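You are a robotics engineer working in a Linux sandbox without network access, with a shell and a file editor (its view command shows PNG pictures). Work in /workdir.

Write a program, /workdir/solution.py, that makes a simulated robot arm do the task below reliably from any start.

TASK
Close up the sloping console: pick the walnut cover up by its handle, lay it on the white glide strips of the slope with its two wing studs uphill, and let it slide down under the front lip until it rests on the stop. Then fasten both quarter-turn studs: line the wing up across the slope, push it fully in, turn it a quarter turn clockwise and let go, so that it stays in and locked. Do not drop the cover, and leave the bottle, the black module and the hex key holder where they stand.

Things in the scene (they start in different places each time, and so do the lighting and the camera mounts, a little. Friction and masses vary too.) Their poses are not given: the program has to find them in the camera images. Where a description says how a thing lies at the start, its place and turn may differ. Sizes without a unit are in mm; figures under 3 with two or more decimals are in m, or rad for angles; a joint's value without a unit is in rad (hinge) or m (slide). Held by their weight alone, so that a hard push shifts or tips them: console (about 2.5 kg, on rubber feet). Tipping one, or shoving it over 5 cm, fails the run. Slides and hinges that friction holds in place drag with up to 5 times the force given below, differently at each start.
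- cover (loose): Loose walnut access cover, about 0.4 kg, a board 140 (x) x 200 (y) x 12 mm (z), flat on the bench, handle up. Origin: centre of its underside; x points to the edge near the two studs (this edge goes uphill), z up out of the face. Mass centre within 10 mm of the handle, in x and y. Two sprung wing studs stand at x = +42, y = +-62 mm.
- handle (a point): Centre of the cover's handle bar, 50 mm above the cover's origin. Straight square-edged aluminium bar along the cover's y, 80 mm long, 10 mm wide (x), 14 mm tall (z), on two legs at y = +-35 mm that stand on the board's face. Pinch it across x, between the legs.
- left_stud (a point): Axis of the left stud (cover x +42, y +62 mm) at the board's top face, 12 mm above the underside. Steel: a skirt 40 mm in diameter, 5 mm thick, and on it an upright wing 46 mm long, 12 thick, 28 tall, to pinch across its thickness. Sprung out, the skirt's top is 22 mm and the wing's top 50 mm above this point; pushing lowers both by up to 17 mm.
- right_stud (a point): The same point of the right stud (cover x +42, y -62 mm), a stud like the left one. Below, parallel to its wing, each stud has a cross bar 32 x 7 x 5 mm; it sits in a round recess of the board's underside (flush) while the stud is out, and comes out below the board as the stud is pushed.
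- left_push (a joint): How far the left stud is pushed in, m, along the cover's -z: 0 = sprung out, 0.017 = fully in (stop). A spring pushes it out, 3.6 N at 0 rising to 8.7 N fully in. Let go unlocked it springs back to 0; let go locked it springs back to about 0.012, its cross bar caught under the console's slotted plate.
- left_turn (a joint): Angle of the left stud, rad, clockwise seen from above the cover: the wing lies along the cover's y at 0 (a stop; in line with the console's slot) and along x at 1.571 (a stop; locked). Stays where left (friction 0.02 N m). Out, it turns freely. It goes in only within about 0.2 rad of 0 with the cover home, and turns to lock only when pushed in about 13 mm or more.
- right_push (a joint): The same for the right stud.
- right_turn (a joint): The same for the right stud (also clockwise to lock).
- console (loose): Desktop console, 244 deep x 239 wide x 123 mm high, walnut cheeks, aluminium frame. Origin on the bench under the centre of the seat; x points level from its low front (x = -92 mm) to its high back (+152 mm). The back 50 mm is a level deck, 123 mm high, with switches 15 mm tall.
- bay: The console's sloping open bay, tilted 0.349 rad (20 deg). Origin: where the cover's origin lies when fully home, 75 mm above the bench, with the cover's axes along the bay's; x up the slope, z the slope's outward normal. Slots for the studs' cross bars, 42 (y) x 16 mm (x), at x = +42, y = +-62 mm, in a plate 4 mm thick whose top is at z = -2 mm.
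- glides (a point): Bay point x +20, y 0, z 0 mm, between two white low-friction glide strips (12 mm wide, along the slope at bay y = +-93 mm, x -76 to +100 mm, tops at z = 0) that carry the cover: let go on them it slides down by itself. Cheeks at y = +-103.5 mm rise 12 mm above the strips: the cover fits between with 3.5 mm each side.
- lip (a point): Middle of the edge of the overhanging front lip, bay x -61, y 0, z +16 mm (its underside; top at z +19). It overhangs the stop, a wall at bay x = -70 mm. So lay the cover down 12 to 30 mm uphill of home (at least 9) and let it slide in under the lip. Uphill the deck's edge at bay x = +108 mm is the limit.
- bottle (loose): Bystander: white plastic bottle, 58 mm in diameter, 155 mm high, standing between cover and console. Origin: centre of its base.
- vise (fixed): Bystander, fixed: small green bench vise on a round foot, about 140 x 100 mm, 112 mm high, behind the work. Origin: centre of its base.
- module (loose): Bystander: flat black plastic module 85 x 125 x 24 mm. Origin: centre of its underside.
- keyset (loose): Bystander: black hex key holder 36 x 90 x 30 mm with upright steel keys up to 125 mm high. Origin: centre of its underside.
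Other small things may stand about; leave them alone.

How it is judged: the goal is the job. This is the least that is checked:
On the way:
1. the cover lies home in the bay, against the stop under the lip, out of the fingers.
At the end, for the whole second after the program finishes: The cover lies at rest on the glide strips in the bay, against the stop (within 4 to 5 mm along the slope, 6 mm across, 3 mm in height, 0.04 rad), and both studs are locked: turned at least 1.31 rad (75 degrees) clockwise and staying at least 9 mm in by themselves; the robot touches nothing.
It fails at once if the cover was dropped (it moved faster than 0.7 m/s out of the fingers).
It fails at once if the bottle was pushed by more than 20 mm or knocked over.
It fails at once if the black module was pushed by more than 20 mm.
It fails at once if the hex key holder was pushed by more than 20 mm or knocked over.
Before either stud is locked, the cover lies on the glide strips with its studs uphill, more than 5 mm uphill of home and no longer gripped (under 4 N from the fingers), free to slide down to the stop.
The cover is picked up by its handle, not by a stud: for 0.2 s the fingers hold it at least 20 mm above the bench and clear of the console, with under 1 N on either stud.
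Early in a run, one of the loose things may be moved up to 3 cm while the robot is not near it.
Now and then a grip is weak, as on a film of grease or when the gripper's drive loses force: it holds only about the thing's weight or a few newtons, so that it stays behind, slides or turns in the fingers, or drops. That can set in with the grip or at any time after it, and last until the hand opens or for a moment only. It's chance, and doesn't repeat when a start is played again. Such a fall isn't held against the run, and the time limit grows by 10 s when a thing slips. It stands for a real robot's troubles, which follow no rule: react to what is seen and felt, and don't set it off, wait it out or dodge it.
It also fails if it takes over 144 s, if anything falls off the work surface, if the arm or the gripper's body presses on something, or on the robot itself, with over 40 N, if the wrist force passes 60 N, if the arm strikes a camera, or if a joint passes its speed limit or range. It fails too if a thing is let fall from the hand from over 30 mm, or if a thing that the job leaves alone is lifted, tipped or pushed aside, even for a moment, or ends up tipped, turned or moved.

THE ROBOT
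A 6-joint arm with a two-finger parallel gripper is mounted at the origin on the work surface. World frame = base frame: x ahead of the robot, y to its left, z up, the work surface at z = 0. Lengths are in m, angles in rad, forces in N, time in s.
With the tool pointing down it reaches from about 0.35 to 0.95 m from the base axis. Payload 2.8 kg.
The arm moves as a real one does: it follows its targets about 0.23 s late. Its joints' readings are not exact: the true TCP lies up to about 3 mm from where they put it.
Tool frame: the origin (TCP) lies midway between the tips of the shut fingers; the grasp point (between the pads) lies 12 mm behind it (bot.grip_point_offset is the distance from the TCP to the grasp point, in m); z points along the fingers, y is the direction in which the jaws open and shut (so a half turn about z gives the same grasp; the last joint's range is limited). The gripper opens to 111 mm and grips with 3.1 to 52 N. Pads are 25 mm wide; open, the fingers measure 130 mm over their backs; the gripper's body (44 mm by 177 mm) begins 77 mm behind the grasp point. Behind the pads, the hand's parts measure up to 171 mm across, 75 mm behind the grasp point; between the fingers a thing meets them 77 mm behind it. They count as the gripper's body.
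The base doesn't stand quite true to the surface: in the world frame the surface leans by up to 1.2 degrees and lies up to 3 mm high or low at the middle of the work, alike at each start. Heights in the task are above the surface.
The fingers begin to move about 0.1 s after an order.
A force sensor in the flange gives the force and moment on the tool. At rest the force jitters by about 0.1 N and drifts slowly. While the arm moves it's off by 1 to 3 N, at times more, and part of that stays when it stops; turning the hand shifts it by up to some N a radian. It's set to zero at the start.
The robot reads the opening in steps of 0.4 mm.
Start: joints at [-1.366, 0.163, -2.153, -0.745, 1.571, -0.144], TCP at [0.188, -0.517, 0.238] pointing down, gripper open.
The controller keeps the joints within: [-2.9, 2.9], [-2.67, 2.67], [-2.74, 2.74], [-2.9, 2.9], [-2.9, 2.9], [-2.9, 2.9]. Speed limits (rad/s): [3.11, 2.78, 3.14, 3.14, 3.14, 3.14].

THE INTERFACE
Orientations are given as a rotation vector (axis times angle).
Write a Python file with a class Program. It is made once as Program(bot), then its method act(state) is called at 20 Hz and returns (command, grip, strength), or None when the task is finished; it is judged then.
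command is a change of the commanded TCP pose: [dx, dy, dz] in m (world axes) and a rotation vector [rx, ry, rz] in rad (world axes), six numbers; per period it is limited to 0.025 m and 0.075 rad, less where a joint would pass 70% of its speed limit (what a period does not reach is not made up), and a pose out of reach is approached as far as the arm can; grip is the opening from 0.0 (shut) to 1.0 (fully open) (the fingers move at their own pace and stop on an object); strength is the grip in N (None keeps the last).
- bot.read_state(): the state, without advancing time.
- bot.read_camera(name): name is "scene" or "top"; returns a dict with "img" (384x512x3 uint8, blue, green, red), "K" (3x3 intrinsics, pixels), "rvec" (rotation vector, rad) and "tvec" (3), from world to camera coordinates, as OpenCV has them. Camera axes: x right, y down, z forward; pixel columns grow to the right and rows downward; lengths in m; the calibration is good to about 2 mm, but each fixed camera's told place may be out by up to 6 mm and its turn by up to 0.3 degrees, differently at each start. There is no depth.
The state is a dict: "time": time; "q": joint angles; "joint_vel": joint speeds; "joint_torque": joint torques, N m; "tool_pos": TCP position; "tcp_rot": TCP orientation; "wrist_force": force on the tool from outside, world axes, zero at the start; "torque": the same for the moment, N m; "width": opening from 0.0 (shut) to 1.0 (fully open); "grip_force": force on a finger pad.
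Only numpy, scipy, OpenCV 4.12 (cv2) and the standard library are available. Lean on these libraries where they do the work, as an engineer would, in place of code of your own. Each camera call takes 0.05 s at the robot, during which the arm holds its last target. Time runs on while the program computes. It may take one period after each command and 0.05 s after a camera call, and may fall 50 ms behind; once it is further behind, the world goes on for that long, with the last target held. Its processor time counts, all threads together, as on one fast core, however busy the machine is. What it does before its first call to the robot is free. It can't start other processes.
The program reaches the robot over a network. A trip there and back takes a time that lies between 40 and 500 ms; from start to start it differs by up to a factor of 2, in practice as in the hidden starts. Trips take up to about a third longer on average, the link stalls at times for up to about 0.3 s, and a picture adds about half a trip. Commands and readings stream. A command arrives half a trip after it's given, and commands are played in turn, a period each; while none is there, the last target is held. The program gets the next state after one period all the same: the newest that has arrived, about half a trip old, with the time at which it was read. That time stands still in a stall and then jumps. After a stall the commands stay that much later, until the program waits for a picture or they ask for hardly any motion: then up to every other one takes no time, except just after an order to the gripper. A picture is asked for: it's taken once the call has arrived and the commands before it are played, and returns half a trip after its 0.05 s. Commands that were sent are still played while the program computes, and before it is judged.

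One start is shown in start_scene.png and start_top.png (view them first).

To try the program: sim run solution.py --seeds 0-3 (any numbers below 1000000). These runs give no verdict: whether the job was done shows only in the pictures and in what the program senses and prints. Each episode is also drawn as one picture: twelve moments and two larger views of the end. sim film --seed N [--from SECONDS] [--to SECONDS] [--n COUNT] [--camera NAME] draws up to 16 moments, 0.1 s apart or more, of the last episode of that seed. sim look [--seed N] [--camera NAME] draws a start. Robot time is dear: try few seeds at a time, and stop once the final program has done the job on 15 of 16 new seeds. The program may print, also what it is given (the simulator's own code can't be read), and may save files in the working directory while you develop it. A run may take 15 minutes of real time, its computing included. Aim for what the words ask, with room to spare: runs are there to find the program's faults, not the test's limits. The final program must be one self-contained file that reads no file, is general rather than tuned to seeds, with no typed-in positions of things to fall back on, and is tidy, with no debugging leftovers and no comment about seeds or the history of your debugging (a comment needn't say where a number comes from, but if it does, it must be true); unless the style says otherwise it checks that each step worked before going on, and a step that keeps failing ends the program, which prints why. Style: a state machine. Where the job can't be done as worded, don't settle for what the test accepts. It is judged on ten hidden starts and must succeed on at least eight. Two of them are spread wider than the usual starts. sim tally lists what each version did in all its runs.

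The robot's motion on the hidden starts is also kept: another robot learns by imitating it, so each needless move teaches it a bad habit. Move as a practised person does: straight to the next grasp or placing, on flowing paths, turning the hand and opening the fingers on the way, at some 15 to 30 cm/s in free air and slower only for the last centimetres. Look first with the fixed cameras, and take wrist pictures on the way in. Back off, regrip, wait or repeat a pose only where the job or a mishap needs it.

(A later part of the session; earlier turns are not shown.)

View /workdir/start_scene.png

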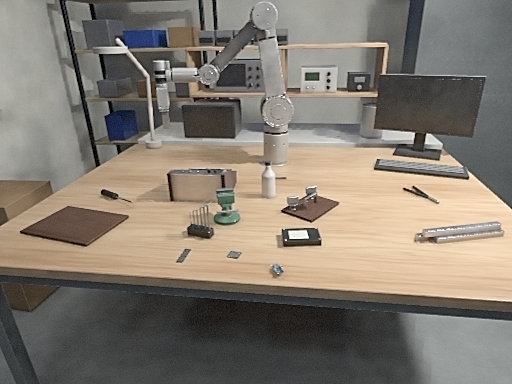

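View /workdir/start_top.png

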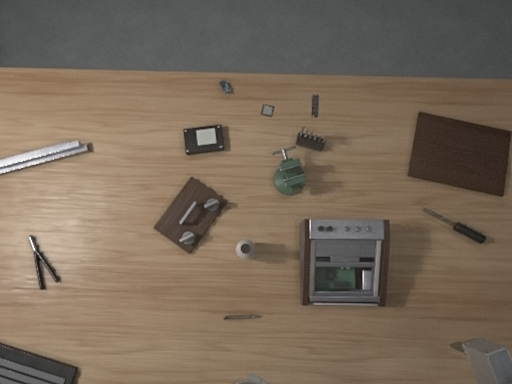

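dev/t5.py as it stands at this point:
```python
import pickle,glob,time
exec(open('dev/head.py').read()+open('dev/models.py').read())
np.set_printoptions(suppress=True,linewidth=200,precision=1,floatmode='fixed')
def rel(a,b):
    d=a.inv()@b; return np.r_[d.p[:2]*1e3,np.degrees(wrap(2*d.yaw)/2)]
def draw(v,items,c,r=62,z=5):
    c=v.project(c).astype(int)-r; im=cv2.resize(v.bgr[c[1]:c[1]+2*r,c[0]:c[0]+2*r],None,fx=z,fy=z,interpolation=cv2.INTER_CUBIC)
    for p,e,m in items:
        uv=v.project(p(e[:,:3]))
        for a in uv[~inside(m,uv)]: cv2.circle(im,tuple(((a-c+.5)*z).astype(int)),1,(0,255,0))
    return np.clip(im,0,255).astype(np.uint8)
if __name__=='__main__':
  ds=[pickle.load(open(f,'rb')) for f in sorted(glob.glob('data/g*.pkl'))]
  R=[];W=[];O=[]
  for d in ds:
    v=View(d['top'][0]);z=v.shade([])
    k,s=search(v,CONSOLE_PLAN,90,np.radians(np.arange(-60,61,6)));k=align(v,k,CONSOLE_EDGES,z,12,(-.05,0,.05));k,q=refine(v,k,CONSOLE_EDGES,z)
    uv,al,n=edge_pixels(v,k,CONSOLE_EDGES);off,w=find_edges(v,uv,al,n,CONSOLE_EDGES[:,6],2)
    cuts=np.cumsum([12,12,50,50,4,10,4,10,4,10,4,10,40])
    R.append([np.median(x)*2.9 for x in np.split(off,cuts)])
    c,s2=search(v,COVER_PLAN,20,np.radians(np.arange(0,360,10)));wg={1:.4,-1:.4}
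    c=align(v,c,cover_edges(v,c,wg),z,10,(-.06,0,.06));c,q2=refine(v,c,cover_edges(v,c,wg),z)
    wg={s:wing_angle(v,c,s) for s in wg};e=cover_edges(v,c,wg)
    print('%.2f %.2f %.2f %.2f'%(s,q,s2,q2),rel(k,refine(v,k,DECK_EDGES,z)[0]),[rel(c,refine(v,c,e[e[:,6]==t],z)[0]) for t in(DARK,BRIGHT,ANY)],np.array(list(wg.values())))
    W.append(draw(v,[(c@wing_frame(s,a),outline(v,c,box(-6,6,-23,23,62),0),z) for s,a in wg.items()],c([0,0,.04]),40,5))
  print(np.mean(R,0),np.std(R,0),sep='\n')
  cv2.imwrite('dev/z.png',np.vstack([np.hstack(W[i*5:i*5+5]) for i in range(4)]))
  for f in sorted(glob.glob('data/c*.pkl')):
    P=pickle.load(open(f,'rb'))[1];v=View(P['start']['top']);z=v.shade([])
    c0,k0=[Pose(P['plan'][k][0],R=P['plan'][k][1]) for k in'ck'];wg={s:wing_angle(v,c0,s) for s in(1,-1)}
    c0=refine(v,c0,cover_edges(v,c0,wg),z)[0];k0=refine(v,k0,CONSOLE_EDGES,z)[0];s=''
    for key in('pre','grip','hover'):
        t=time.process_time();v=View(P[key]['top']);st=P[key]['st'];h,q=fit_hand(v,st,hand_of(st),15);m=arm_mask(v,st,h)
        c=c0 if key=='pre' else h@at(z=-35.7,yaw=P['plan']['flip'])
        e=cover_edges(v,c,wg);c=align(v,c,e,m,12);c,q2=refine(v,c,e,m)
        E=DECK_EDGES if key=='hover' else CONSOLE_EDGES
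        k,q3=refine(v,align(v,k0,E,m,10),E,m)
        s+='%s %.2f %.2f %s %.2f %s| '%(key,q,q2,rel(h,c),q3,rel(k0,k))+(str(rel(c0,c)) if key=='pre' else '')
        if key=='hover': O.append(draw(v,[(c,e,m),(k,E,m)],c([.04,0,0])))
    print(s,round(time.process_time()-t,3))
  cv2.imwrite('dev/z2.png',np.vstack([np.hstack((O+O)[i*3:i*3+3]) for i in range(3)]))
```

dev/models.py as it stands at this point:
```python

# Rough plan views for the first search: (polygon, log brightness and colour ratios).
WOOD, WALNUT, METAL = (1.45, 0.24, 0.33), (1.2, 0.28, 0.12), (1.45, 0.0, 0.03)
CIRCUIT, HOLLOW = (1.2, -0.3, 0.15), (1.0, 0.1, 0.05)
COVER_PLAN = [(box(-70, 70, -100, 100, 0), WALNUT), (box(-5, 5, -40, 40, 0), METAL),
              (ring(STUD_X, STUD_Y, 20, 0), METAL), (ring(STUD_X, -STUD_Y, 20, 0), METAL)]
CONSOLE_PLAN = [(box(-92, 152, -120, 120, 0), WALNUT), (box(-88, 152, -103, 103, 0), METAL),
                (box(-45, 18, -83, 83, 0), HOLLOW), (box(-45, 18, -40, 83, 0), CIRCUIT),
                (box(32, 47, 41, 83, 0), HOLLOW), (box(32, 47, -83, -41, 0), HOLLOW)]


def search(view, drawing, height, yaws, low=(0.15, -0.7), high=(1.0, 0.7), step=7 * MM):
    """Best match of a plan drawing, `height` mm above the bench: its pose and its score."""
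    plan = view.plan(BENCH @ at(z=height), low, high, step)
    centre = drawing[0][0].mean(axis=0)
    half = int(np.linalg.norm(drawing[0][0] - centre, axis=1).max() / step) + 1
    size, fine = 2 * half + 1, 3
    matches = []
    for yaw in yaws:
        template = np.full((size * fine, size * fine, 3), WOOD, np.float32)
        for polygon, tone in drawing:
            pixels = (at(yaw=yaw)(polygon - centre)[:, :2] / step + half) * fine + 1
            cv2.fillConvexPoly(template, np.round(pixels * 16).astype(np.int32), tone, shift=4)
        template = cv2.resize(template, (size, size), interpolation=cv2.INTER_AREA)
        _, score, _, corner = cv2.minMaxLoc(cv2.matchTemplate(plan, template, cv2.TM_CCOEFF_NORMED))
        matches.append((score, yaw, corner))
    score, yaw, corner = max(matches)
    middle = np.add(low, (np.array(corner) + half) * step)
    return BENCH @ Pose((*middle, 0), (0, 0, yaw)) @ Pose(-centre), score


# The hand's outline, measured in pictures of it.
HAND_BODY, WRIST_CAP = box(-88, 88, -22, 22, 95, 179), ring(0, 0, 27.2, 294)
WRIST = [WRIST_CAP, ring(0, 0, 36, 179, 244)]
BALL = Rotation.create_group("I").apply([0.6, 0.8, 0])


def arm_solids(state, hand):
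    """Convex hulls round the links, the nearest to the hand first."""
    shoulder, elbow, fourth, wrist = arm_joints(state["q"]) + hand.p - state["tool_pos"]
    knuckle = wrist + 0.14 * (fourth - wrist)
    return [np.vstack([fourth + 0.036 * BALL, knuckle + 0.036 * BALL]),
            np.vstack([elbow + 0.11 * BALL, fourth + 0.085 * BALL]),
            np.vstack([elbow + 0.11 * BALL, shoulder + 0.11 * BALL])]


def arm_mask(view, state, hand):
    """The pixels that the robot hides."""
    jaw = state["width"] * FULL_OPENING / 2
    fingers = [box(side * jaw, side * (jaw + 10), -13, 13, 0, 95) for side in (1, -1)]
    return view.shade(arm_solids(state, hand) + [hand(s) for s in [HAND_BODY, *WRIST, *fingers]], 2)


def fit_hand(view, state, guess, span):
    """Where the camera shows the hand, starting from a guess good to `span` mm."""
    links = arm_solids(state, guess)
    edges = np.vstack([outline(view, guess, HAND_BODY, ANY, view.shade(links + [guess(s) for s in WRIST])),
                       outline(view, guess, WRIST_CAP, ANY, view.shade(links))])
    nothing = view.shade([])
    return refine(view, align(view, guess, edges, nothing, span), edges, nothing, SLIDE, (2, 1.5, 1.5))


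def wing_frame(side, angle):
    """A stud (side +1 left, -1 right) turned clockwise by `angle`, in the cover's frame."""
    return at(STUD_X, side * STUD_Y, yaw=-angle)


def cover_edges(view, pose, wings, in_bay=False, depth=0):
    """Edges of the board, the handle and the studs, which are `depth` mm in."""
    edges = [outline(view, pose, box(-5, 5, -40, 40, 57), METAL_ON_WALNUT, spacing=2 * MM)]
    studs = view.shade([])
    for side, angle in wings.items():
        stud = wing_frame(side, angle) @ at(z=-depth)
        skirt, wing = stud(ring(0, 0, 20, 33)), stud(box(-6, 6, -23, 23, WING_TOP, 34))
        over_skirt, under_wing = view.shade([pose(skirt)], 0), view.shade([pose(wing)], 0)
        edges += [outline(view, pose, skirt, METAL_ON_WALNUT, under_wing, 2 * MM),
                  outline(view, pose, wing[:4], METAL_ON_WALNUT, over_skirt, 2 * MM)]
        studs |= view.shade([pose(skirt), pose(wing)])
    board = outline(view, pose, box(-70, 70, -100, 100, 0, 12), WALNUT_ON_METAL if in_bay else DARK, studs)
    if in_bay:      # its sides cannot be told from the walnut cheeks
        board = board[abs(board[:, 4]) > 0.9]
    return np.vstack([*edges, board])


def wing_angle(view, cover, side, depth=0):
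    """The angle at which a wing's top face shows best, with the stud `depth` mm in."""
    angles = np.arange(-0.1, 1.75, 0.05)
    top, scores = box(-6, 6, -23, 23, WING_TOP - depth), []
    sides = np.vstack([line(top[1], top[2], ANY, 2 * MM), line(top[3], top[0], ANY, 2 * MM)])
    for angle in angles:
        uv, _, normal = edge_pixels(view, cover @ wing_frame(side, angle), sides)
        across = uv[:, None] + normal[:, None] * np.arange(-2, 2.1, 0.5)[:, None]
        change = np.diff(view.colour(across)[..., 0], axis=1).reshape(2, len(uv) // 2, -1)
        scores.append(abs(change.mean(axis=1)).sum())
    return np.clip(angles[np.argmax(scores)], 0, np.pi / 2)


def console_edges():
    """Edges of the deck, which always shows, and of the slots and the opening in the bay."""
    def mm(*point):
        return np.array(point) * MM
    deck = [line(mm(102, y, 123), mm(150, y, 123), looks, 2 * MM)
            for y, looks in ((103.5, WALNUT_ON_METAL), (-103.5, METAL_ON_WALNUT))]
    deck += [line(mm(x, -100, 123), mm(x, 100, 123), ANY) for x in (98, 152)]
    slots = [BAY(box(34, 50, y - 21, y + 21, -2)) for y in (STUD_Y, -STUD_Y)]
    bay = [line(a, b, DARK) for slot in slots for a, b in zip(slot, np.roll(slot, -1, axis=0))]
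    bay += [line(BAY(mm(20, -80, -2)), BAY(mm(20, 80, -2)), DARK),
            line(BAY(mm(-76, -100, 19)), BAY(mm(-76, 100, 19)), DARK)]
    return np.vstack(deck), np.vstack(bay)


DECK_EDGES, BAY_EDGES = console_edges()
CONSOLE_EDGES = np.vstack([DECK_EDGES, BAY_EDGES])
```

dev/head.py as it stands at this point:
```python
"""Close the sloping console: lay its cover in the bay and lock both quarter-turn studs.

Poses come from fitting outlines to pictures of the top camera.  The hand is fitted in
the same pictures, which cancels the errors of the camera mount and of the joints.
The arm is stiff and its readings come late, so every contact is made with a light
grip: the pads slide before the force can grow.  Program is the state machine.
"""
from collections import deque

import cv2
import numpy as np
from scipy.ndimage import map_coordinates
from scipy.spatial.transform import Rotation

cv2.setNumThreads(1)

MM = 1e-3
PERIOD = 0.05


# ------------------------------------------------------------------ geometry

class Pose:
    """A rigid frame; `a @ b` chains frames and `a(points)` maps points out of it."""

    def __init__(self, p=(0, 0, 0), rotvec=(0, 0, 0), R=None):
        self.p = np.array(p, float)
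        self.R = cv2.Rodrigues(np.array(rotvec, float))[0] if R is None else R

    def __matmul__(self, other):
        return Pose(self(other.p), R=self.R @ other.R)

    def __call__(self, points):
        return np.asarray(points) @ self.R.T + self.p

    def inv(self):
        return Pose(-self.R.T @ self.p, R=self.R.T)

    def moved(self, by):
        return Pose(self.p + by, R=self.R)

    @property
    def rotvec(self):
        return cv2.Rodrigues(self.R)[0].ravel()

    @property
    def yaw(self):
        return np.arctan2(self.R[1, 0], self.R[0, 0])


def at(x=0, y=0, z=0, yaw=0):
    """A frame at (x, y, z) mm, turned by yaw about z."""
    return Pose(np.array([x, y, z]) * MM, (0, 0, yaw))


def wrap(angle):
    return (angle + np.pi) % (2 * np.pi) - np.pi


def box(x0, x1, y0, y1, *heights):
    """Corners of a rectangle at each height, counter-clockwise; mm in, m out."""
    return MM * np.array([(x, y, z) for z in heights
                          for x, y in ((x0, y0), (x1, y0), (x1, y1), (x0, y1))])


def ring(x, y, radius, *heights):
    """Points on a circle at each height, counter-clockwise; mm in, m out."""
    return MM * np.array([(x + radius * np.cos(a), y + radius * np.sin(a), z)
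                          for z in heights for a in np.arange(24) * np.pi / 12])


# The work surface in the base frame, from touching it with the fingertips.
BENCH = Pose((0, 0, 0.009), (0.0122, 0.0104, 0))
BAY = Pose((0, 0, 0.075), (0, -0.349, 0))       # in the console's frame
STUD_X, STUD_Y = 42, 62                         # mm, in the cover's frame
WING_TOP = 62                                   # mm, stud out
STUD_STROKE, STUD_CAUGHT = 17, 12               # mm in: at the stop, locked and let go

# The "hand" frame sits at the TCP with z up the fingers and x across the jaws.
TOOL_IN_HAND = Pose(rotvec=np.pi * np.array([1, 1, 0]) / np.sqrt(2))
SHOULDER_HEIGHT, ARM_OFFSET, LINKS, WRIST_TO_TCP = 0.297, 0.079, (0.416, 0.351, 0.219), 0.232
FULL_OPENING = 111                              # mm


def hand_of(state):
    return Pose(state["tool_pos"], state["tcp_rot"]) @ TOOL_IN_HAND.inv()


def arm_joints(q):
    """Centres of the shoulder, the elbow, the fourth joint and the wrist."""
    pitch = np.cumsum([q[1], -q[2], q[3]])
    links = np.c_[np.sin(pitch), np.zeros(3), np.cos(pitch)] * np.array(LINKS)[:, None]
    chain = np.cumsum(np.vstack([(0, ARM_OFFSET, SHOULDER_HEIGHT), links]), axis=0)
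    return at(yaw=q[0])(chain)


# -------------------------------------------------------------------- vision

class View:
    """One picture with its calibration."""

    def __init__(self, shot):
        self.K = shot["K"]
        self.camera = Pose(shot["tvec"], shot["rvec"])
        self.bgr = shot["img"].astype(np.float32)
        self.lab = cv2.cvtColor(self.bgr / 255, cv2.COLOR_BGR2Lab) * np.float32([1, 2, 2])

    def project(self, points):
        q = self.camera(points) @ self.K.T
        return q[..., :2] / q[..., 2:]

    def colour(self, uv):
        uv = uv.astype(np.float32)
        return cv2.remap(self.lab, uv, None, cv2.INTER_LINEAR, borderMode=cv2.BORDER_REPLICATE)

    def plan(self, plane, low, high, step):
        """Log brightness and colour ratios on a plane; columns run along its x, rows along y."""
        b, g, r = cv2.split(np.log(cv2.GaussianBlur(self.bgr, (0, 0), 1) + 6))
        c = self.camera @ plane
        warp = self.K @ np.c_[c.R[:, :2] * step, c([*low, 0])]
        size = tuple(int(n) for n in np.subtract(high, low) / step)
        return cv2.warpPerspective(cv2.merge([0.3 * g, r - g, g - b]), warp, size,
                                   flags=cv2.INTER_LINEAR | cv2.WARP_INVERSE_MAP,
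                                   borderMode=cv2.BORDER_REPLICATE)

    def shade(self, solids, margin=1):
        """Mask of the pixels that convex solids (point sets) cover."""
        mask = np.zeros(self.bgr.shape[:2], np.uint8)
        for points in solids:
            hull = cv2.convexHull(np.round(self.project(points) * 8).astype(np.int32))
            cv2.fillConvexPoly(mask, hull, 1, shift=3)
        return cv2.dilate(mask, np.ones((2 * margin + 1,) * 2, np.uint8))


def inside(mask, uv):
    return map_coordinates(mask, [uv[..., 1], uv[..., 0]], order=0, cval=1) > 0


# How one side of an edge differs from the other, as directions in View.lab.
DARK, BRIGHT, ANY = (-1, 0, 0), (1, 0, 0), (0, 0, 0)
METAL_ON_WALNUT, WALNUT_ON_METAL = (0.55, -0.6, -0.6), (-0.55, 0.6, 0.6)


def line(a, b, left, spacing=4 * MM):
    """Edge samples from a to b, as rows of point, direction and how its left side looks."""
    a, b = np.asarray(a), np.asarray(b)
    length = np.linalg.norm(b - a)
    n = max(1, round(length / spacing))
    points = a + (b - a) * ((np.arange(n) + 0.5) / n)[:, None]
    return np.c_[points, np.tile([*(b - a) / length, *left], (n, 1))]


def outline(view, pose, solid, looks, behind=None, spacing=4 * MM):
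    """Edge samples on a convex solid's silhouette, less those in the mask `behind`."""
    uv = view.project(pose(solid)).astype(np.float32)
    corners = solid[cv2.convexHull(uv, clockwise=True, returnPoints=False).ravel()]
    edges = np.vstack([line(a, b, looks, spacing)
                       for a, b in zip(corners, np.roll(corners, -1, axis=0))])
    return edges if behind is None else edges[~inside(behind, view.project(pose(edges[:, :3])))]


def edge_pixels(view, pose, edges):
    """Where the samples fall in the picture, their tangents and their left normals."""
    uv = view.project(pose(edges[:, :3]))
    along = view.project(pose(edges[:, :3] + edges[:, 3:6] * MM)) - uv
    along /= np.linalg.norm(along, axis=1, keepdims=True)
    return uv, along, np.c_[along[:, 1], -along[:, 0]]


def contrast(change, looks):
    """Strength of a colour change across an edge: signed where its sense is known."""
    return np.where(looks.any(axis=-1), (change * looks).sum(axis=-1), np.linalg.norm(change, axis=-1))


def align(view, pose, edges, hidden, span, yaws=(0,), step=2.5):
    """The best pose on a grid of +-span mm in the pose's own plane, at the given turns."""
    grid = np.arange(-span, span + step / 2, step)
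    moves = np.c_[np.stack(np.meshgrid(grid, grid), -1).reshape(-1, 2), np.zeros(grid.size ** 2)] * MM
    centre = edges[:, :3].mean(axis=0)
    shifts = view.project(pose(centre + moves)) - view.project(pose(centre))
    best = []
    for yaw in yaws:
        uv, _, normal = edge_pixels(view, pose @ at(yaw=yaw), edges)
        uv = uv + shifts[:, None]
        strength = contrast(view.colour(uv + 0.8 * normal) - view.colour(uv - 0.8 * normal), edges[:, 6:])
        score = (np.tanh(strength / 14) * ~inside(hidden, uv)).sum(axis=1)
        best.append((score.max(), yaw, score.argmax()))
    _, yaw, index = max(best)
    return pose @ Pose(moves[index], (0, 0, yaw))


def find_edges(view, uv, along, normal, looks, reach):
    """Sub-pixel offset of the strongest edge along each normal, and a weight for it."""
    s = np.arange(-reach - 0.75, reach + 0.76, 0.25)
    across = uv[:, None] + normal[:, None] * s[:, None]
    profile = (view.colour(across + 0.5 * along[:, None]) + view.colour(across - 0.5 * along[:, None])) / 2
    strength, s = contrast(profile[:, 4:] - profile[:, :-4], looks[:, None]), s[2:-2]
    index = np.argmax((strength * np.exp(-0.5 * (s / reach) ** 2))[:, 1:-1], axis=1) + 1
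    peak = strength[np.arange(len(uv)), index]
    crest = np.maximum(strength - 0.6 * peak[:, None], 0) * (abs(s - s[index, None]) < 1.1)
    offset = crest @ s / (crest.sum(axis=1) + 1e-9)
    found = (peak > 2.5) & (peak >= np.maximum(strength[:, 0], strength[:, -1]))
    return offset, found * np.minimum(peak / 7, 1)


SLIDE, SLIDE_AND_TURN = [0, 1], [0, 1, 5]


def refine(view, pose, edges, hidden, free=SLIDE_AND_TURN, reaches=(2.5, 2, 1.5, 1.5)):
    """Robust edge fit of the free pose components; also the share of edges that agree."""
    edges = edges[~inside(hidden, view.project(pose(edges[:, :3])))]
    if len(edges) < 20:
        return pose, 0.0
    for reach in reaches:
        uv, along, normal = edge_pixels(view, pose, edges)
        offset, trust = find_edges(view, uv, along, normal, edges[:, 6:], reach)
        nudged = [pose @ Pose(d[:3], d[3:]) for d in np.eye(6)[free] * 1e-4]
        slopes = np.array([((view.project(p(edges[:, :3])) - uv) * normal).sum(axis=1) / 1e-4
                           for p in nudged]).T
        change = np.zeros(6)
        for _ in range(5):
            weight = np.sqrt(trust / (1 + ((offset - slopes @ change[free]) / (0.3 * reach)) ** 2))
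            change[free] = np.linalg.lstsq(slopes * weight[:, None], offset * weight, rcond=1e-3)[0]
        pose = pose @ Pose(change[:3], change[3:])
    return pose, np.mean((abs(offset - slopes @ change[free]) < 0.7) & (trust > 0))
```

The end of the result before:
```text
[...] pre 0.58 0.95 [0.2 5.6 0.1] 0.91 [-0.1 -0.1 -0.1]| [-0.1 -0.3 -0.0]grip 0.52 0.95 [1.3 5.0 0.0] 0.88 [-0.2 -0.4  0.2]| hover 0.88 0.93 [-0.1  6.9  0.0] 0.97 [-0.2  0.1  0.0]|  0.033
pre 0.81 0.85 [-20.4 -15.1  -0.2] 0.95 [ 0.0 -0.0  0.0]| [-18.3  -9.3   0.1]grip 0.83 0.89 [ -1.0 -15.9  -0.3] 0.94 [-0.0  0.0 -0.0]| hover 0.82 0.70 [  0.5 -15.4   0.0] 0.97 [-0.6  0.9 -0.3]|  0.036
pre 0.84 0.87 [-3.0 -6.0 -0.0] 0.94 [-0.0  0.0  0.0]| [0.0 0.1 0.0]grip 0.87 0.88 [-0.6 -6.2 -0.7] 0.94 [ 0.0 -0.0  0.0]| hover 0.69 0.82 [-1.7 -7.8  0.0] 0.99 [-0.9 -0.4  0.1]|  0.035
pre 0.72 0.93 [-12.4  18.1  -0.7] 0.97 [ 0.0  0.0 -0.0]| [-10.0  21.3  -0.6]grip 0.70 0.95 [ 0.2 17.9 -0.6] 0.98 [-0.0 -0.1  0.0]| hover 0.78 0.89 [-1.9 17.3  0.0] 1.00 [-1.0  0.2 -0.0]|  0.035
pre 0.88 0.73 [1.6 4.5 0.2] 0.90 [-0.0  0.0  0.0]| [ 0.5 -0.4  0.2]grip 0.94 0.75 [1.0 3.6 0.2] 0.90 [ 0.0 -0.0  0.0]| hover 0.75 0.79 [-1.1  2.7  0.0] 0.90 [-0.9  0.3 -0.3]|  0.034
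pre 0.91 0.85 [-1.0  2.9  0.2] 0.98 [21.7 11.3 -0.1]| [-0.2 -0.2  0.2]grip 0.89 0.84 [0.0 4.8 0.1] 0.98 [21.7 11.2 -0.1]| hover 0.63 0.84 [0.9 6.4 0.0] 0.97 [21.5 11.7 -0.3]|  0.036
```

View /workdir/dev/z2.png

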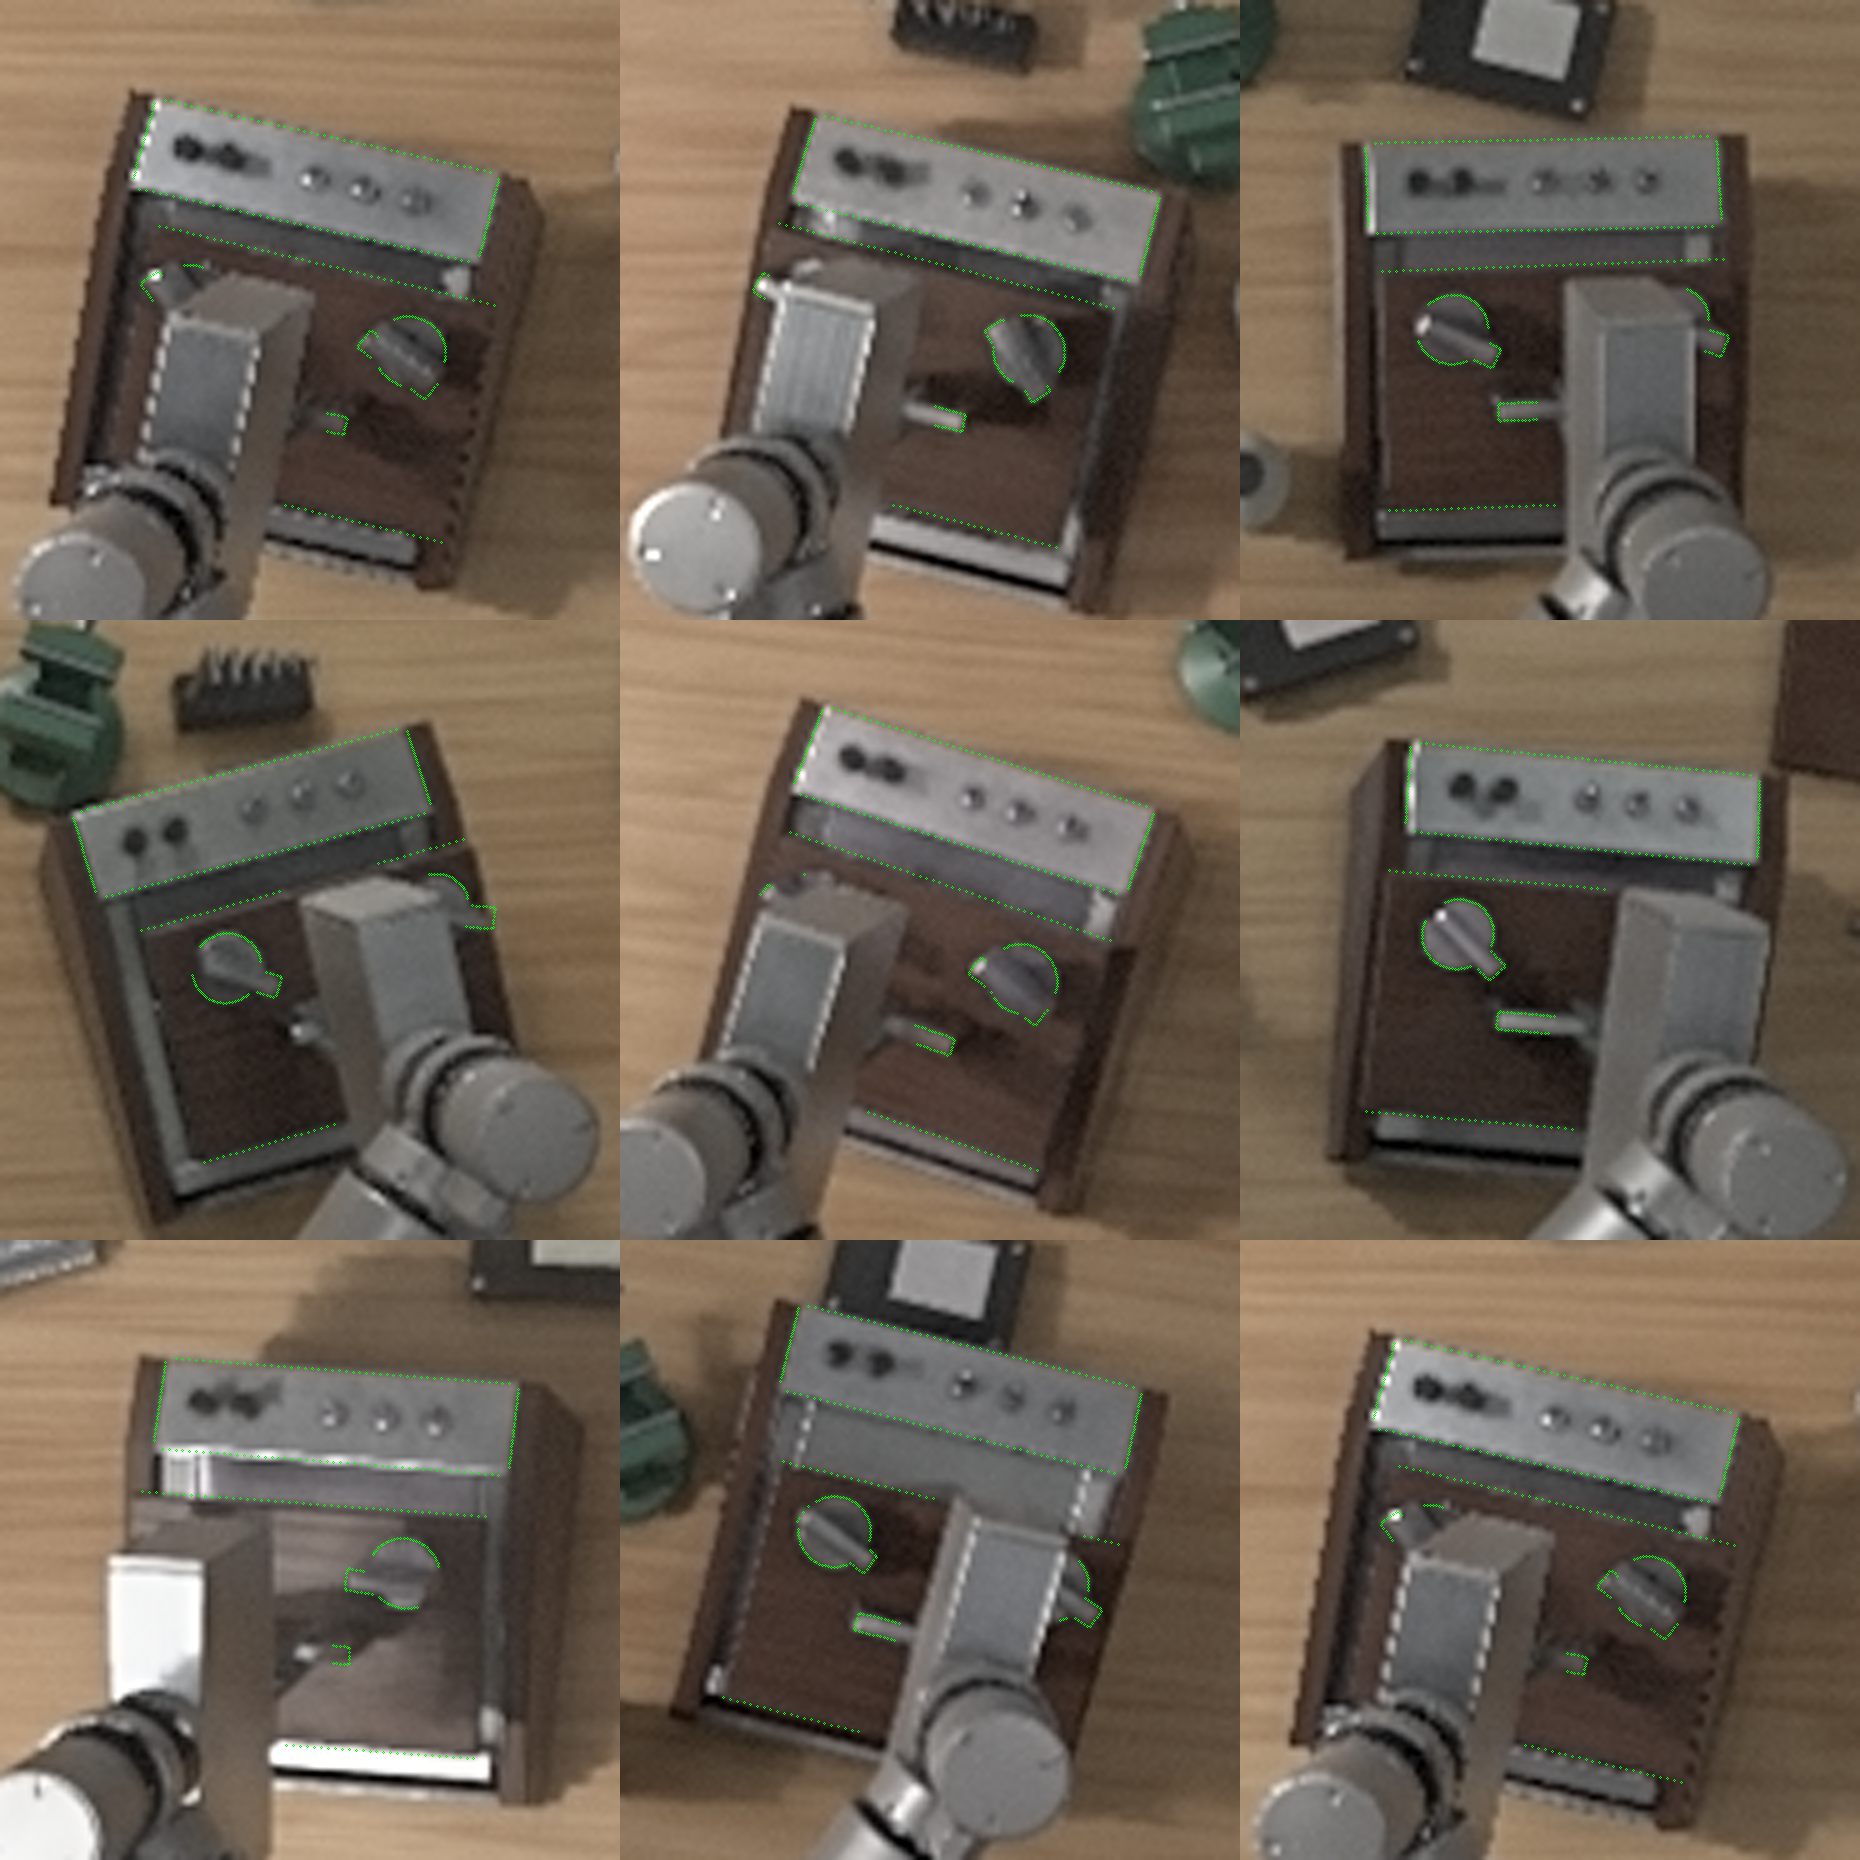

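```bash
cd /workdir; python3 - <<'E'
s=open('dev/models.py').read()
s=s.replace("outline(view, guess, WRIST_CAP, ANY, view.shade(links))])","outline(view, guess, WRIST_CAP, ANY, view.shade(links), 8 * MM)])")
s=s.replace("ANY, view.shade(links + [guess(s) for s in WRIST])),","ANY, view.shade(links + wrist), 2.5 * MM),").replace("    links = arm_solids(state, guess)\n","    links, wrist = arm_solids(state, guess), [guess(s) for s in WRIST]\n")
s+='''

def fit_console(view, guess, hidden, span, edges=CONSOLE_EDGES):
    return refine(view, align(view, guess, edges, hidden, span, (-0.05, 0, 0.05), 3), edges, hidden)


def fit_cover(view, guess, hidden, span, wings, depths, in_bay=False, turns=(-0.06, 0, 0.06)):
    pose = align(view, guess, cover_edges(view, guess, wings, depths, in_bay), hidden, span, turns, 3)
    edges = cover_edges(view, pose, wings, depths, in_bay)
    return refine(view, pose, edges, hidden, SLIDE_AND_TURN if len(turns) > 1 else SLIDE)
'''
s=s.replace("wings, in_bay=False, depth=0):","wings, depths, in_bay):").replace("which are `depth` mm in.","which are turned and pushed in as given.").replace("at(z=-depth)\n        skirt","at(z=-depths[side])\n        skirt")
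open('dev/models.py','w').write(s)
E
cat > dev/ctrl.py <<'E'


# -------------------------------------------------------------------- motion

FAST, BRISK, NEAR = 0.28, 0.16, 0.07            # m/s: free air, short hops, closing in
TURN_RATE = 1.2                                 # rad/s
LAST_JOINT_LIMIT = 2.78                         # rad, short of the controller's 2.9


def coordinates(hand, near_yaw):
    """A hand pose as (position, lean, yaw); the jaws fit either way round, so the nearer yaw."""
    up = hand.R[:, 2]
    lean = np.cross((0, 0, 1), up) / np.sinc(np.arccos(min(up[2], 1)) / np.pi)
    yaw = (Pose(rotvec=-lean) @ hand).yaw
    return np.r_[hand.p, lean[:2], near_yaw + wrap(2 * (yaw - near_yaw)) / 2]


def pose_at(x):
    return Pose(x[:3], (x[3], x[4], 0)) @ at(yaw=x[5])


def last_joint(x):
    """The angle that the sixth joint takes at these coordinates, near enough to plan with."""
    wrist = pose_at(x)([0, 0, WRIST_TO_TCP])
    base = np.arctan2(wrist[1], wrist[0]) - np.arcsin(ARM_OFFSET / np.hypot(*wrist[:2]))
    return base - x[5] - np.pi / 2


def yaw_choices(hand, clockwise=0.0):
    """The yaws that give this pose and leave room for a further clockwise turn."""
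    choices = [coordinates(hand, k * np.pi) for k in range(-3, 3)]
    return [x[5] for x in choices if -LAST_JOINT_LIMIT < last_joint(x) < LAST_JOINT_LIMIT - clockwise]


class Motion:
    """A goal that runs along straight legs, smoothed so that starts and corners flow."""

    WINDOW = np.hanning(13)[1:-1] / np.hanning(13).sum()

    def __init__(self, state):
        self.sent = coordinates(hand_of(state), state["q"][0] - state["q"][5] - np.pi / 2)
        self.halt()

    def halt(self):
        """Stop at once; for slow moves only."""
        self.goal = self.sent.copy()
        self.recent = deque([self.goal] * len(self.WINDOW), maxlen=len(self.WINDOW))

    def leg(self, target, speed, sweep=False):
        """The goals on the way to a target; a sweep swings round the base, not across it."""
        start, way = self.goal, target - self.goal
        seconds = max(np.linalg.norm(way[:3]) / speed, np.linalg.norm(way[3:]) / TURN_RATE)
        steps = int(seconds / PERIOD) + 1
        goals = np.linspace(start, target, steps + 1)
        if sweep:
            ends = np.array([complex(*start[:2]), complex(*target[:2])])
            arc = np.linspace(*abs(ends), steps + 1) * np.exp(1j * np.linspace(*np.angle(ends), steps + 1))
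            goals[:, :2] = np.c_[arc.real, arc.imag]
        return goals[1:]

    def command(self):
        self.recent.append(self.goal)
        before, self.sent = self.sent, self.WINDOW @ np.array(self.recent)
        return np.r_[self.sent[:3] - before[:3], (pose_at(self.sent) @ pose_at(before).inv()).rotvec]


# ------------------------------------------------------------- state machine

# Heights of the TCP over the cover's underside, mm.
HANDLE_GRIP, HANDLE_LOOK, WING_GRIP, OVER_STUDS = 35, 90, 46, 80
CLEARANCE = 195         # mm over the bench for whatever travels: the bottle is 155 high
HOVER = 28              # mm, the held cover over the glide strips
LAY_UPHILL = 19         # mm from home
HANDLE_WIDTH, WING_WIDTH = 10, 12               # mm
CARRY_GRIP, LAY_GRIP, STUD_GRIP = 35, 12, 14    # N
LINED_UP, TURNED, LOCKED = 0.03, 1.55, 1.35     # rad: aims just off the two stops; least seen
GOOD_FIT = 0.55         # least share of edges that agree with a pose
MAX_TRIES = 4


class Failure(Exception):
    """A step keeps failing."""


class Program:
    """Each state is a generator that yields once a period and returns the next state.

    survey -> approach -> pick -> carry -> lay -> check_seat -> fasten (twice) -> inspect

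    Object poses are kept as the camera shows them; `shift` takes them to the arm's readings.
    """

    def __init__(self, bot):
        self.bot = bot
        self.state = self.motion = None
        self.forces = deque(maxlen=4)           # along the fingers; pressing is positive
        self.opening, self.strength = FULL_OPENING, CARRY_GRIP
        self.shift = np.zeros(3)
        self.cover = self.console = None
        self.wings = {1: 0.4, -1: 0.4}          # rad, by side
        self.depths = {1: 0, -1: 0}             # mm that each stud stays in
        self.pick_yaw = self.lay_yaw = None
        self.tries = Counter()
        self.machine = self.run()

    def act(self, state):
        self.state = state
        self.forces.append(state["wrist_force"] @ hand_of(state).R[:, 2])
        self.motion = self.motion or Motion(state)
        if next(self.machine, "finished") == "finished":
            return None
        return self.motion.command(), self.opening / FULL_OPENING, self.strength

    def run(self):
        step = self.survey
        try:
            while step:
                step = yield from step()
            print("The cover is home and both studs are locked.")
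        except Failure as why:
            print(f"Gave up: {why}.")

    def retry(self, step, why):
        self.tries[why] += 1
        if self.tries[why] >= MAX_TRIES:
            raise Failure(f"{why}, {MAX_TRIES} times")
        print(f"{self.state['time']:.1f} s: {why}; trying again.")
        return step

    # ---- what is known

    @property
    def bay(self):
        return self.console @ BAY

    @property
    def width(self):
        return self.state["width"] * FULL_OPENING

    @property
    def force(self):
        return np.median(self.forces)

    @property
    def hand(self):
        return hand_of(self.state).moved(-self.shift)

    def height_over(self, frame):
        return frame.inv()(self.hand.p)[2] / MM

    def holds(self, thickness):
        return abs(self.width - thickness) < 2.5

    def in_bay(self):
        return bool(np.all(abs(self.bay.inv()(self.cover.p)) < (0.06, 0.04, 0.02)))

    def is_home(self):
        off = self.bay.inv() @ self.cover
        return abs(off.p[0]) < 3.5 * MM and abs(off.p[1]) < 5.5 * MM and abs(off.yaw) < 0.035

    def open_studs(self):
        """The sides still to lock; the one further from the camera first, for a clear view."""
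        outer = 1 if self.console.p[1] > 0 else -1
        return [side for side in (outer, -outer) if not (self.depths[side] and self.wings[side] > LOCKED)]

    # ---- moves

    def move(self, hand, speed, yaw=None, sweep=False, until=None):
        """Run the goal to a hand pose; True if `until` came true on the way."""
        target = coordinates(hand.moved(self.shift), self.motion.goal[5] if yaw is None else yaw)
        for goal in self.motion.leg(target, speed, sweep):
            if until and until():
                return True
            self.motion.goal = goal
            yield
        return False

    def wait(self, seconds, until=None):
        for _ in range(round(seconds / PERIOD)):
            if until and until():
                return True
            yield
        return False

    def finish_move(self, until=None):
        """Play out the smoothing."""
        return (yield from self.wait((len(Motion.WINDOW) - 2) * PERIOD, until))

    def arrived(self):
        error = coordinates(hand_of(self.state), self.motion.goal[5]) - self.motion.goal
        return (np.linalg.norm(error[:3]) < 2 * MM and abs(error[5]) < 0.02
                and abs(self.state["joint_vel"]).max() < 0.02)

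    def raised(self, hand, height):
        """The same pose with the TCP `height` mm over the bench."""
        return hand.moved((0, 0, height * MM - BENCH.inv()(hand.p)[2]))

    def aim(self):
        return pose_at(self.motion.goal).moved(-self.shift)

    def pinch(self, thickness, strength):
        """Shut the fingers; True if they stop on something of this thickness."""
        self.opening, self.strength = 0, strength
        yield from self.wait(2.0, lambda: self.width < thickness - 3
                             or self.holds(thickness) and self.state["grip_force"] > 0.6 * strength)
        return self.holds(thickness)

    def look(self):
        """Come to rest and take a picture: the view and the mask of what the arm hides."""
        yield from self.finish_move()
        yield from self.wait(0.35)
        view = View(self.bot.read_camera("top"))
        self.state = self.bot.read_state()
        return view

    def find_hand(self, view):
        """Update `shift` from where the picture shows the hand; the mask of what the arm hides."""
        seen, agreement = fit_hand(view, self.state, self.hand, 15 if not self.shift.any() else 5)
        if agreement > 0.45:
            normal = seen.R[:, 2]
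            error = self.state["tool_pos"] - seen.p
            ray = seen([0, 0, 0.12]) - view.camera.inv().p
            self.shift = error - ray * error[2] / ray[2]
        return arm_mask(view, self.state, self.hand)

    def read_wings(self, view):
        self.wings = {side: wing_angle(view, self.cover, side, self.depths[side]) for side in self.wings}

    # ---- states

    def survey(self):
        """With the arm out of the way, find the console and the cover."""
        view = View(self.bot.read_camera("top"))
        hidden = arm_mask(view, self.state, self.hand)
        if self.console is None:
            guess, _ = search(view, CONSOLE_PLAN, 90, np.radians(np.arange(-60, 61, 6)))
            console, agreement = fit_console(view, guess, hidden, 15)
            if agreement < GOOD_FIT:
                yield
                return self.retry(self.survey, "the console was not found")
            self.console = console
        guess, _ = search(view, COVER_PLAN, 20, np.radians(np.arange(0, 360, 10)))
        cover, agreement = fit_cover(view, guess, hidden, 12, self.wings, self.depths)
        if agreement < GOOD_FIT:
            yield
            return self.retry(self.survey, "the cover was not found")
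        self.cover = cover
        self.read_wings(view)
        return self.approach

    def plan_yaws(self):
        """Choose the way round for the hand that needs the least turning, studs included."""
        lay = self.bay @ at(LAY_UPHILL, 0, HANDLE_GRIP)
        turn = coordinates(lay, self.bay.yaw)[5] - coordinates(self.cover, self.cover.yaw)[5]
        at_studs = yaw_choices(self.bay @ at(STUD_X, 0, WING_GRIP), np.pi / 2)
        plans = [(abs(a - self.motion.goal[5]) / 2 + abs(b - a) + min(abs(c - b) for c in at_studs), a, b)
                 for a in yaw_choices(self.cover @ at(z=HANDLE_GRIP)) for b in yaw_choices(lay)
                 if abs(wrap(b - a - turn)) < 1]
        if not plans:
            raise Failure("the wrist cannot turn the cover into the bay")
        _, self.pick_yaw, self.lay_yaw = min(plans)

    def approach(self):
        """Swing over the handle and look again, since things may have been moved."""
        self.plan_yaws()
        over = self.cover @ at(z=HANDLE_LOOK)
        self.opening = 48
        if np.linalg.norm((over.p - self.aim().p)[:2]) > 0.05:
            yield from self.move(self.raised(over, CLEARANCE + 10), FAST, self.pick_yaw, sweep=True)
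        yield from self.move(over, 0.22, self.pick_yaw)
        view = yield from self.look()
        hidden = self.find_hand(view)
        console, agreement = fit_console(view, self.console, hidden, 36)
        if agreement > 0.7:
            self.console = console
        cover, agreement = fit_cover(view, self.cover, hidden, 36, self.wings, self.depths)
        if agreement < GOOD_FIT:
            return self.retry(self.stand_back, "the cover is not under the hand")
        self.cover = cover
        return self.pick

    def stand_back(self):
        """Swing the arm aside so that the camera sees the work."""
        self.opening = 48
        up = self.raised(self.aim(), CLEARANCE + 50)
        if self.aim().p[2] < up.p[2] - 0.03:
            yield from self.move(up, FAST)
        side = 1 if up.p[1] > 0 else -1
        swing = side * 1.15 - np.arctan2(up.p[1], up.p[0])
        yaw = self.motion.goal[5] + swing
        yield from self.move(Pose(at(yaw=swing)(up.p), (0, 0, yaw)), FAST, yaw, sweep=True)
        yield from self.finish_move()
        yield from self.wait(1.5, self.arrived)
        return self.survey

    def pick(self):
        yield from self.move(self.cover @ at(z=OVER_STUDS - 5), BRISK)
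        yield from self.move(self.cover @ at(z=HANDLE_GRIP), 0.1)
        yield from self.finish_move()
        if not (yield from self.pinch(HANDLE_WIDTH, CARRY_GRIP)):
            return self.retry(self.approach, "the fingers missed the handle")
        return self.carry

    def carry(self):
        """Up, over the bottle and down to just above the bay."""
        def lost():
            return self.width < HANDLE_WIDTH - 4
        hover = self.bay @ at(LAY_UPHILL, 0, HOVER + HANDLE_GRIP)
        height = CLEARANCE + HANDLE_GRIP
        dropped = ((yield from self.move(self.raised(self.aim(), height), FAST, until=lost))
                   or (yield from self.move(self.raised(hover, height), FAST, self.lay_yaw, True, lost))
                   or (yield from self.move(hover, BRISK, until=lost)))
        if dropped:
            near = np.linalg.norm((self.hand.p - self.cover.p)[:2]) < 0.03
            return self.retry(self.approach if near else self.stand_back, "the cover slipped from the fingers")
        return self.lay

    def lay(self):
        """Line the cover up with the bay by eye, lower it until it rests, and let go."""
        view = yield from self.look()
        if not self.holds(HANDLE_WIDTH):
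            return self.retry(self.stand_back, "the cover slipped from the fingers")
        hidden = self.find_hand(view)
        console, agreement = fit_console(view, self.console, hidden, 36, DECK_EDGES)
        if agreement > 0.8 and np.linalg.norm(console.p - self.console.p) > 4 * MM:
            self.console = console
        grasp = pose_at(coordinates(self.hand, self.bay.yaw))
        seen, agreement = fit_cover(view, grasp @ at(z=-HANDLE_GRIP), hidden, 12,
                                    self.wings, self.depths, True, (0,))
        off_centre = grasp.inv()(seen.p)[1] / MM if agreement > GOOD_FIT else 0

        def held(height):
            return self.bay @ at(LAY_UPHILL, -off_centre, HANDLE_GRIP + height)

        def rests():
            return self.force > hanging + 5 and self.height_over(self.bay) < HANDLE_GRIP + 16

        yield from self.move(held(HOVER - 6), 0.05)
        hanging = self.force
        yield from self.move(held(5), 0.05)
        self.strength = LAY_GRIP
        landed = ((yield from self.move(held(-7), 0.005, until=rests)) or (yield from self.wait(1, rests)))
        self.motion.halt()
        if not landed:
            print("The cover was not felt to land.")
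        self.opening = 56
        yield from self.wait(0.55)
        self.cover = self.bay
        return self.check_seat

    def over_stud(self, side):
        """Hop to above a stud, with the jaws across its wing."""
        stud = self.cover @ wing_frame(side, self.wings[side]) @ at(z=OVER_STUDS)
        choices = yaw_choices(self.cover @ wing_frame(side, 0) @ at(z=WING_GRIP), np.pi / 2)
        yaw = min((c - self.wings[side] for c in choices), key=lambda c: abs(c - self.motion.goal[5]))
        if self.height_over(self.cover) < OVER_STUDS - 10:
            yield from self.rise()
        self.opening = 38
        yield from self.move(stud, BRISK, yaw)

    def rise(self):
        hand = self.aim()
        yield from self.move(hand @ at(z=OVER_STUDS - self.cover.inv()(hand.p)[2] / MM), 0.12)

    def check_seat(self):
        """From above the first stud, see that the cover slid home."""
        yield from self.over_stud(self.open_studs()[0])
        view = yield from self.look()
        hidden = self.find_hand(view)
        self.cover, agreement = fit_cover(view, self.bay, hidden, 24, self.wings, self.depths, True, (-0.02, 0, 0.02))
        if agreement < GOOD_FIT or not self.is_home():
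            return self.retry(self.inspect, "the cover was not seen home")
        self.cover = self.bay @ at(y=np.clip(self.bay.inv()(self.cover.p)[1] / MM, -3.5, 3.5))
        return self.fasten

    def fasten(self):
        """Pinch a wing, line it up, push it in, turn it, and feel whether it stays in."""
        side = self.open_studs()[0]
        name, depth = ("left" if side > 0 else "right"), self.depths[side]

        def grip(angle, pushed):
            return self.cover @ wing_frame(side, angle) @ at(z=WING_GRIP - pushed)

        def pushed():
            return WING_GRIP - self.height_over(self.cover)

        def jammed():
            return self.force > free + 14 and pushed() < 12

        yield from self.move(grip(self.wings[side], depth), NEAR)
        yield from self.finish_move()
        yield from self.wait(0.1)
        self.opening, self.strength = 0, STUD_GRIP
        yield from self.wait(1.5, lambda: self.width < 30)
        free = self.force
        if not (yield from self.pinch(WING_WIDTH, STUD_GRIP)):
            yield from self.let_go()
            return self.retry(self.inspect, f"the fingers missed the {name} wing")

        angle = self.wings[side] if depth else LINED_UP     # a caught stud is not turned back
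        yield from self.move(grip(angle, depth), NEAR)
        stuck = ((yield from self.move(grip(angle, 13), 0.018, until=jammed))
                 or (yield from self.move(grip(angle, STUD_STROKE + 0.5), 0.008, until=jammed))
                 or (yield from self.wait(2, lambda: jammed() or pushed() > STUD_STROKE - 1))
                 and jammed())
        if stuck or self.force < free + 6.5:
            self.motion.halt()
            yield from self.let_go()
            return self.retry(self.inspect, f"the {name} stud did not go in")

        yaw = self.motion.goal[5] - (TURNED - angle)
        yield from self.move(grip(TURNED, STUD_STROKE + 0.5), NEAR, yaw)
        yield from self.finish_move()
        yield from self.wait(0.3)

        # Let go, a stud that is not caught springs up against the fingertips.
        self.opening = 22
        yield from self.wait(2, lambda: self.width > 20)
        yield from self.wait(0.15)
        caught = self.force < free + 2.5
        self.wings[side], self.depths[side] = TURNED, STUD_CAUGHT if caught else 0
        self.opening = 38
        if not caught:
            return self.retry(self.inspect, f"the {name} stud sprang out")
        if self.open_studs():
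            yield from self.over_stud(self.open_studs()[0])
            return self.fasten
        return self.inspect

    def let_go(self):
        self.opening = 38
        yield from self.wait(0.4)

    def inspect(self):
        """Draw back and see how the cover and the wings lie."""
        yield from self.rise()
        yield from self.move(pose_at(coordinates(self.bay @ at(0, self.bay.inv()(self.aim().p)[1] / MM, 140), 0)) if 0 else
                             self.aim().moved(self.bay.R @ np.array([-40, 0, 60]) * MM), BRISK)
        view = yield from self.look()
        hidden = arm_mask(view, self.state, self.hand)
        self.cover, agreement = fit_cover(view, self.bay, hidden, 24, self.wings, self.depths, True, (-0.02, 0, 0.02))
        self.read_wings(view)
        self.cover, agreement = fit_cover(view, self.cover, hidden, 6, self.wings, self.depths, True, (-0.02, 0, 0.02))
        if agreement < GOOD_FIT or not self.is_home():
            raise Failure("not home")
        self.cover = self.bay @ at(y=np.clip(self.bay.inv()(self.cover.p)[1] / MM, -3.5, 3.5))
        if not self.open_studs():
            return None
        yield from self.over_stud(self.open_studs()[0])
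        return self.retry(self.fasten, "a stud is not locked")
E
sed -i 's/from collections import deque/from collections import Counter, deque/' dev/head.py
cat > dev/wrap.py <<'E'


import pickle as _pk, time as _t, sys as _sys
np.set_printoptions(suppress=True,precision=1,floatmode='fixed',linewidth=200)
_P=Program; _fc,_fk,_fh=fit_cover,fit_console,fit_hand; _me=[None]
def _rel(a,b):
    d=a.inv()@b; return np.r_[d.p[:2]*1e3,np.degrees(wrap(2*d.yaw)/2)]
def fit_cover(v,g,*a,**k):
    r=_fc(v,g,*a,**k); print('   cover',_rel(g,r[0]),'%.2f'%r[1],end=''); _me[0].fits.append(('cover',len(_me[0].shots)-1,r[0].p,r[0].R,r[1])); return r
def fit_console(v,g,*a,**k):
    r=_fk(v,g,*a,**k); print('   console',_rel(g,r[0]),'%.2f'%r[1],end=''); _me[0].fits.append(('console',len(_me[0].shots)-1,r[0].p,r[0].R,r[1])); return r
def fit_hand(v,s,g,*a,**k):
    r=_fh(v,s,g,*a,**k); print('   hand',(r[0].p-g.p)*1e3,'%.2f'%r[1],end=''); return r
class _Bot:
    def __init__(s,b,p): s.b=b; s.p=p
    def read_state(s): return s.b.read_state()
    def read_camera(s,n):
        r=s.b.read_camera(n); s.p.shots.append((n,s.p.phase,r,s.b.read_state())); return r
class Program(_P):
    def __init__(s,bot):
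        _me[0]=s; s.shots=[]; s.log=[]; s.fits=[]; s.phase=''; s.file='/workdir/data/r%d.pkl'%_t.time_ns(); print(s.file,end='')
        for n in STATES: setattr(s,n,s._w(n,getattr(s,n)))
        super().__init__(_Bot(bot,s))
    def _w(s,n,f):
        def g():
            s.phase=n; print('\n%5.1f %s'%(s.state['time'],n),end=' '); r=yield from f()
            if n=='inspect': print(' wings %.2f %.2f'%tuple(s.wings.values()),end=' ')
            return r
        return g
    def act(s,st):
        r=super().act(st)
        z=s.bay.inv()(s.hand.p)*1e3 if s.console is not None else np.zeros(3)
        s.log.append((s.phase,st,s.motion.sent.copy(),s.opening,s.strength,s.forces[-1],z))
        if r is None: _pk.dump((s.log,s.shots,s.fits),open(s.file,'wb'))
        return r
STATES='survey approach stand_back pick carry lay check_seat fasten inspect'.split()
E
cat > dev/build.sh <<'E'
cd /workdir; cat dev/head.py dev/models.py dev/ctrl.py > solution.py; cat solution.py dev/wrap.py > dev/logged.py; python3 -c "import sys; sys.path.insert(0,'dev'); import logged"
E
sh dev/build.sh && time sim run dev/logged.py --seeds 0-1
```

```text
seed 0: ran (39.38 s, 0.59 s of it while the program computed)
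  peaks (forces smoothed over 0.04 s; joint_speed as a share of its limit): {'wrist_N': 26.87, 'joint_speed': 0.39}
  printed:
    /workdir/data/r1799218664324622728.pkl
      0.0 survey    console [ 1.6  1.4 -2.1] 0.94   cover [-6.0  1.7 -4.9] 0.87
      0.0 approach    hand [ 4.4 -0.8 -0.0] 0.90   console [-0.0 -0.2  0.1] 0.95   cover [-0.2 -0.2 -0.1] 0.94
      4.8 pick 
      7.2 carry 
      9.9 lay    hand [4.0 0.3 1.4] 0.68   console [-0.5 -0.9  0.3] 0.98   cover [-2.7  0.6  0.0] 0.68
     14.8 check_seat    hand [-2.2 -0.4 -0.7] 0.84   cover [ 1.0  1.3 -0.1] 0.78
     17.3 fasten 
     26.3 fasten 
     35.2 inspect    cover [ 0.8  2.5 -0.1] 0.97   cover [-0.0  0.0  0.0] 0.96 wings 1.50 1.55 The cover is home and both studs are locked.
seed 1: ran (40.46 s, 0.56 s of it while the program computed)
  peaks (forces smoothed over 0.04 s; joint_speed as a share of its limit): {'wrist_N': 23.58, 'joint_speed': 0.37}
  printed:
    /workdir/data/r1799218664324391577.pkl
      0.0 survey    console [ 0.4 -1.8  0.7] 0.94   cover [-0.6 -0.9 -3.9] 0.87
      0.0 approach    hand [-3.0  6.1  0.1] 0.83   console [-0.0 -0.0  0.0] 0.94   cover [-18.2  -9.3   0.1] 0.86
      6.5 pick 
      8.7 carry 
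     12.1 lay    hand [-1.1  0.0 -0.4] 0.90   console [-0.5  0.8 -0.3] 0.97   cover [0.3 0.8 0.0] 0.74
     16.8 check_seat    hand [-4.7  2.4 -1.4] 0.81   cover [ 1.5 -2.1  0.2] 0.64
     19.4 fasten 
     28.4 fasten 
     36.3 inspect    cover [ 4.4 -4.0 -0.0] 0.76   cover [-0.1 -0.0 -0.0] 0.76Gave up: not home.
seed 0 drawn, picture: /workdir/pics/film_48_0.png
seed 1 drawn, picture: /workdir/pics/film_48_1.png
2 run

real	0m37.787s
user	0m0.031s
sys	0m0.004s
```

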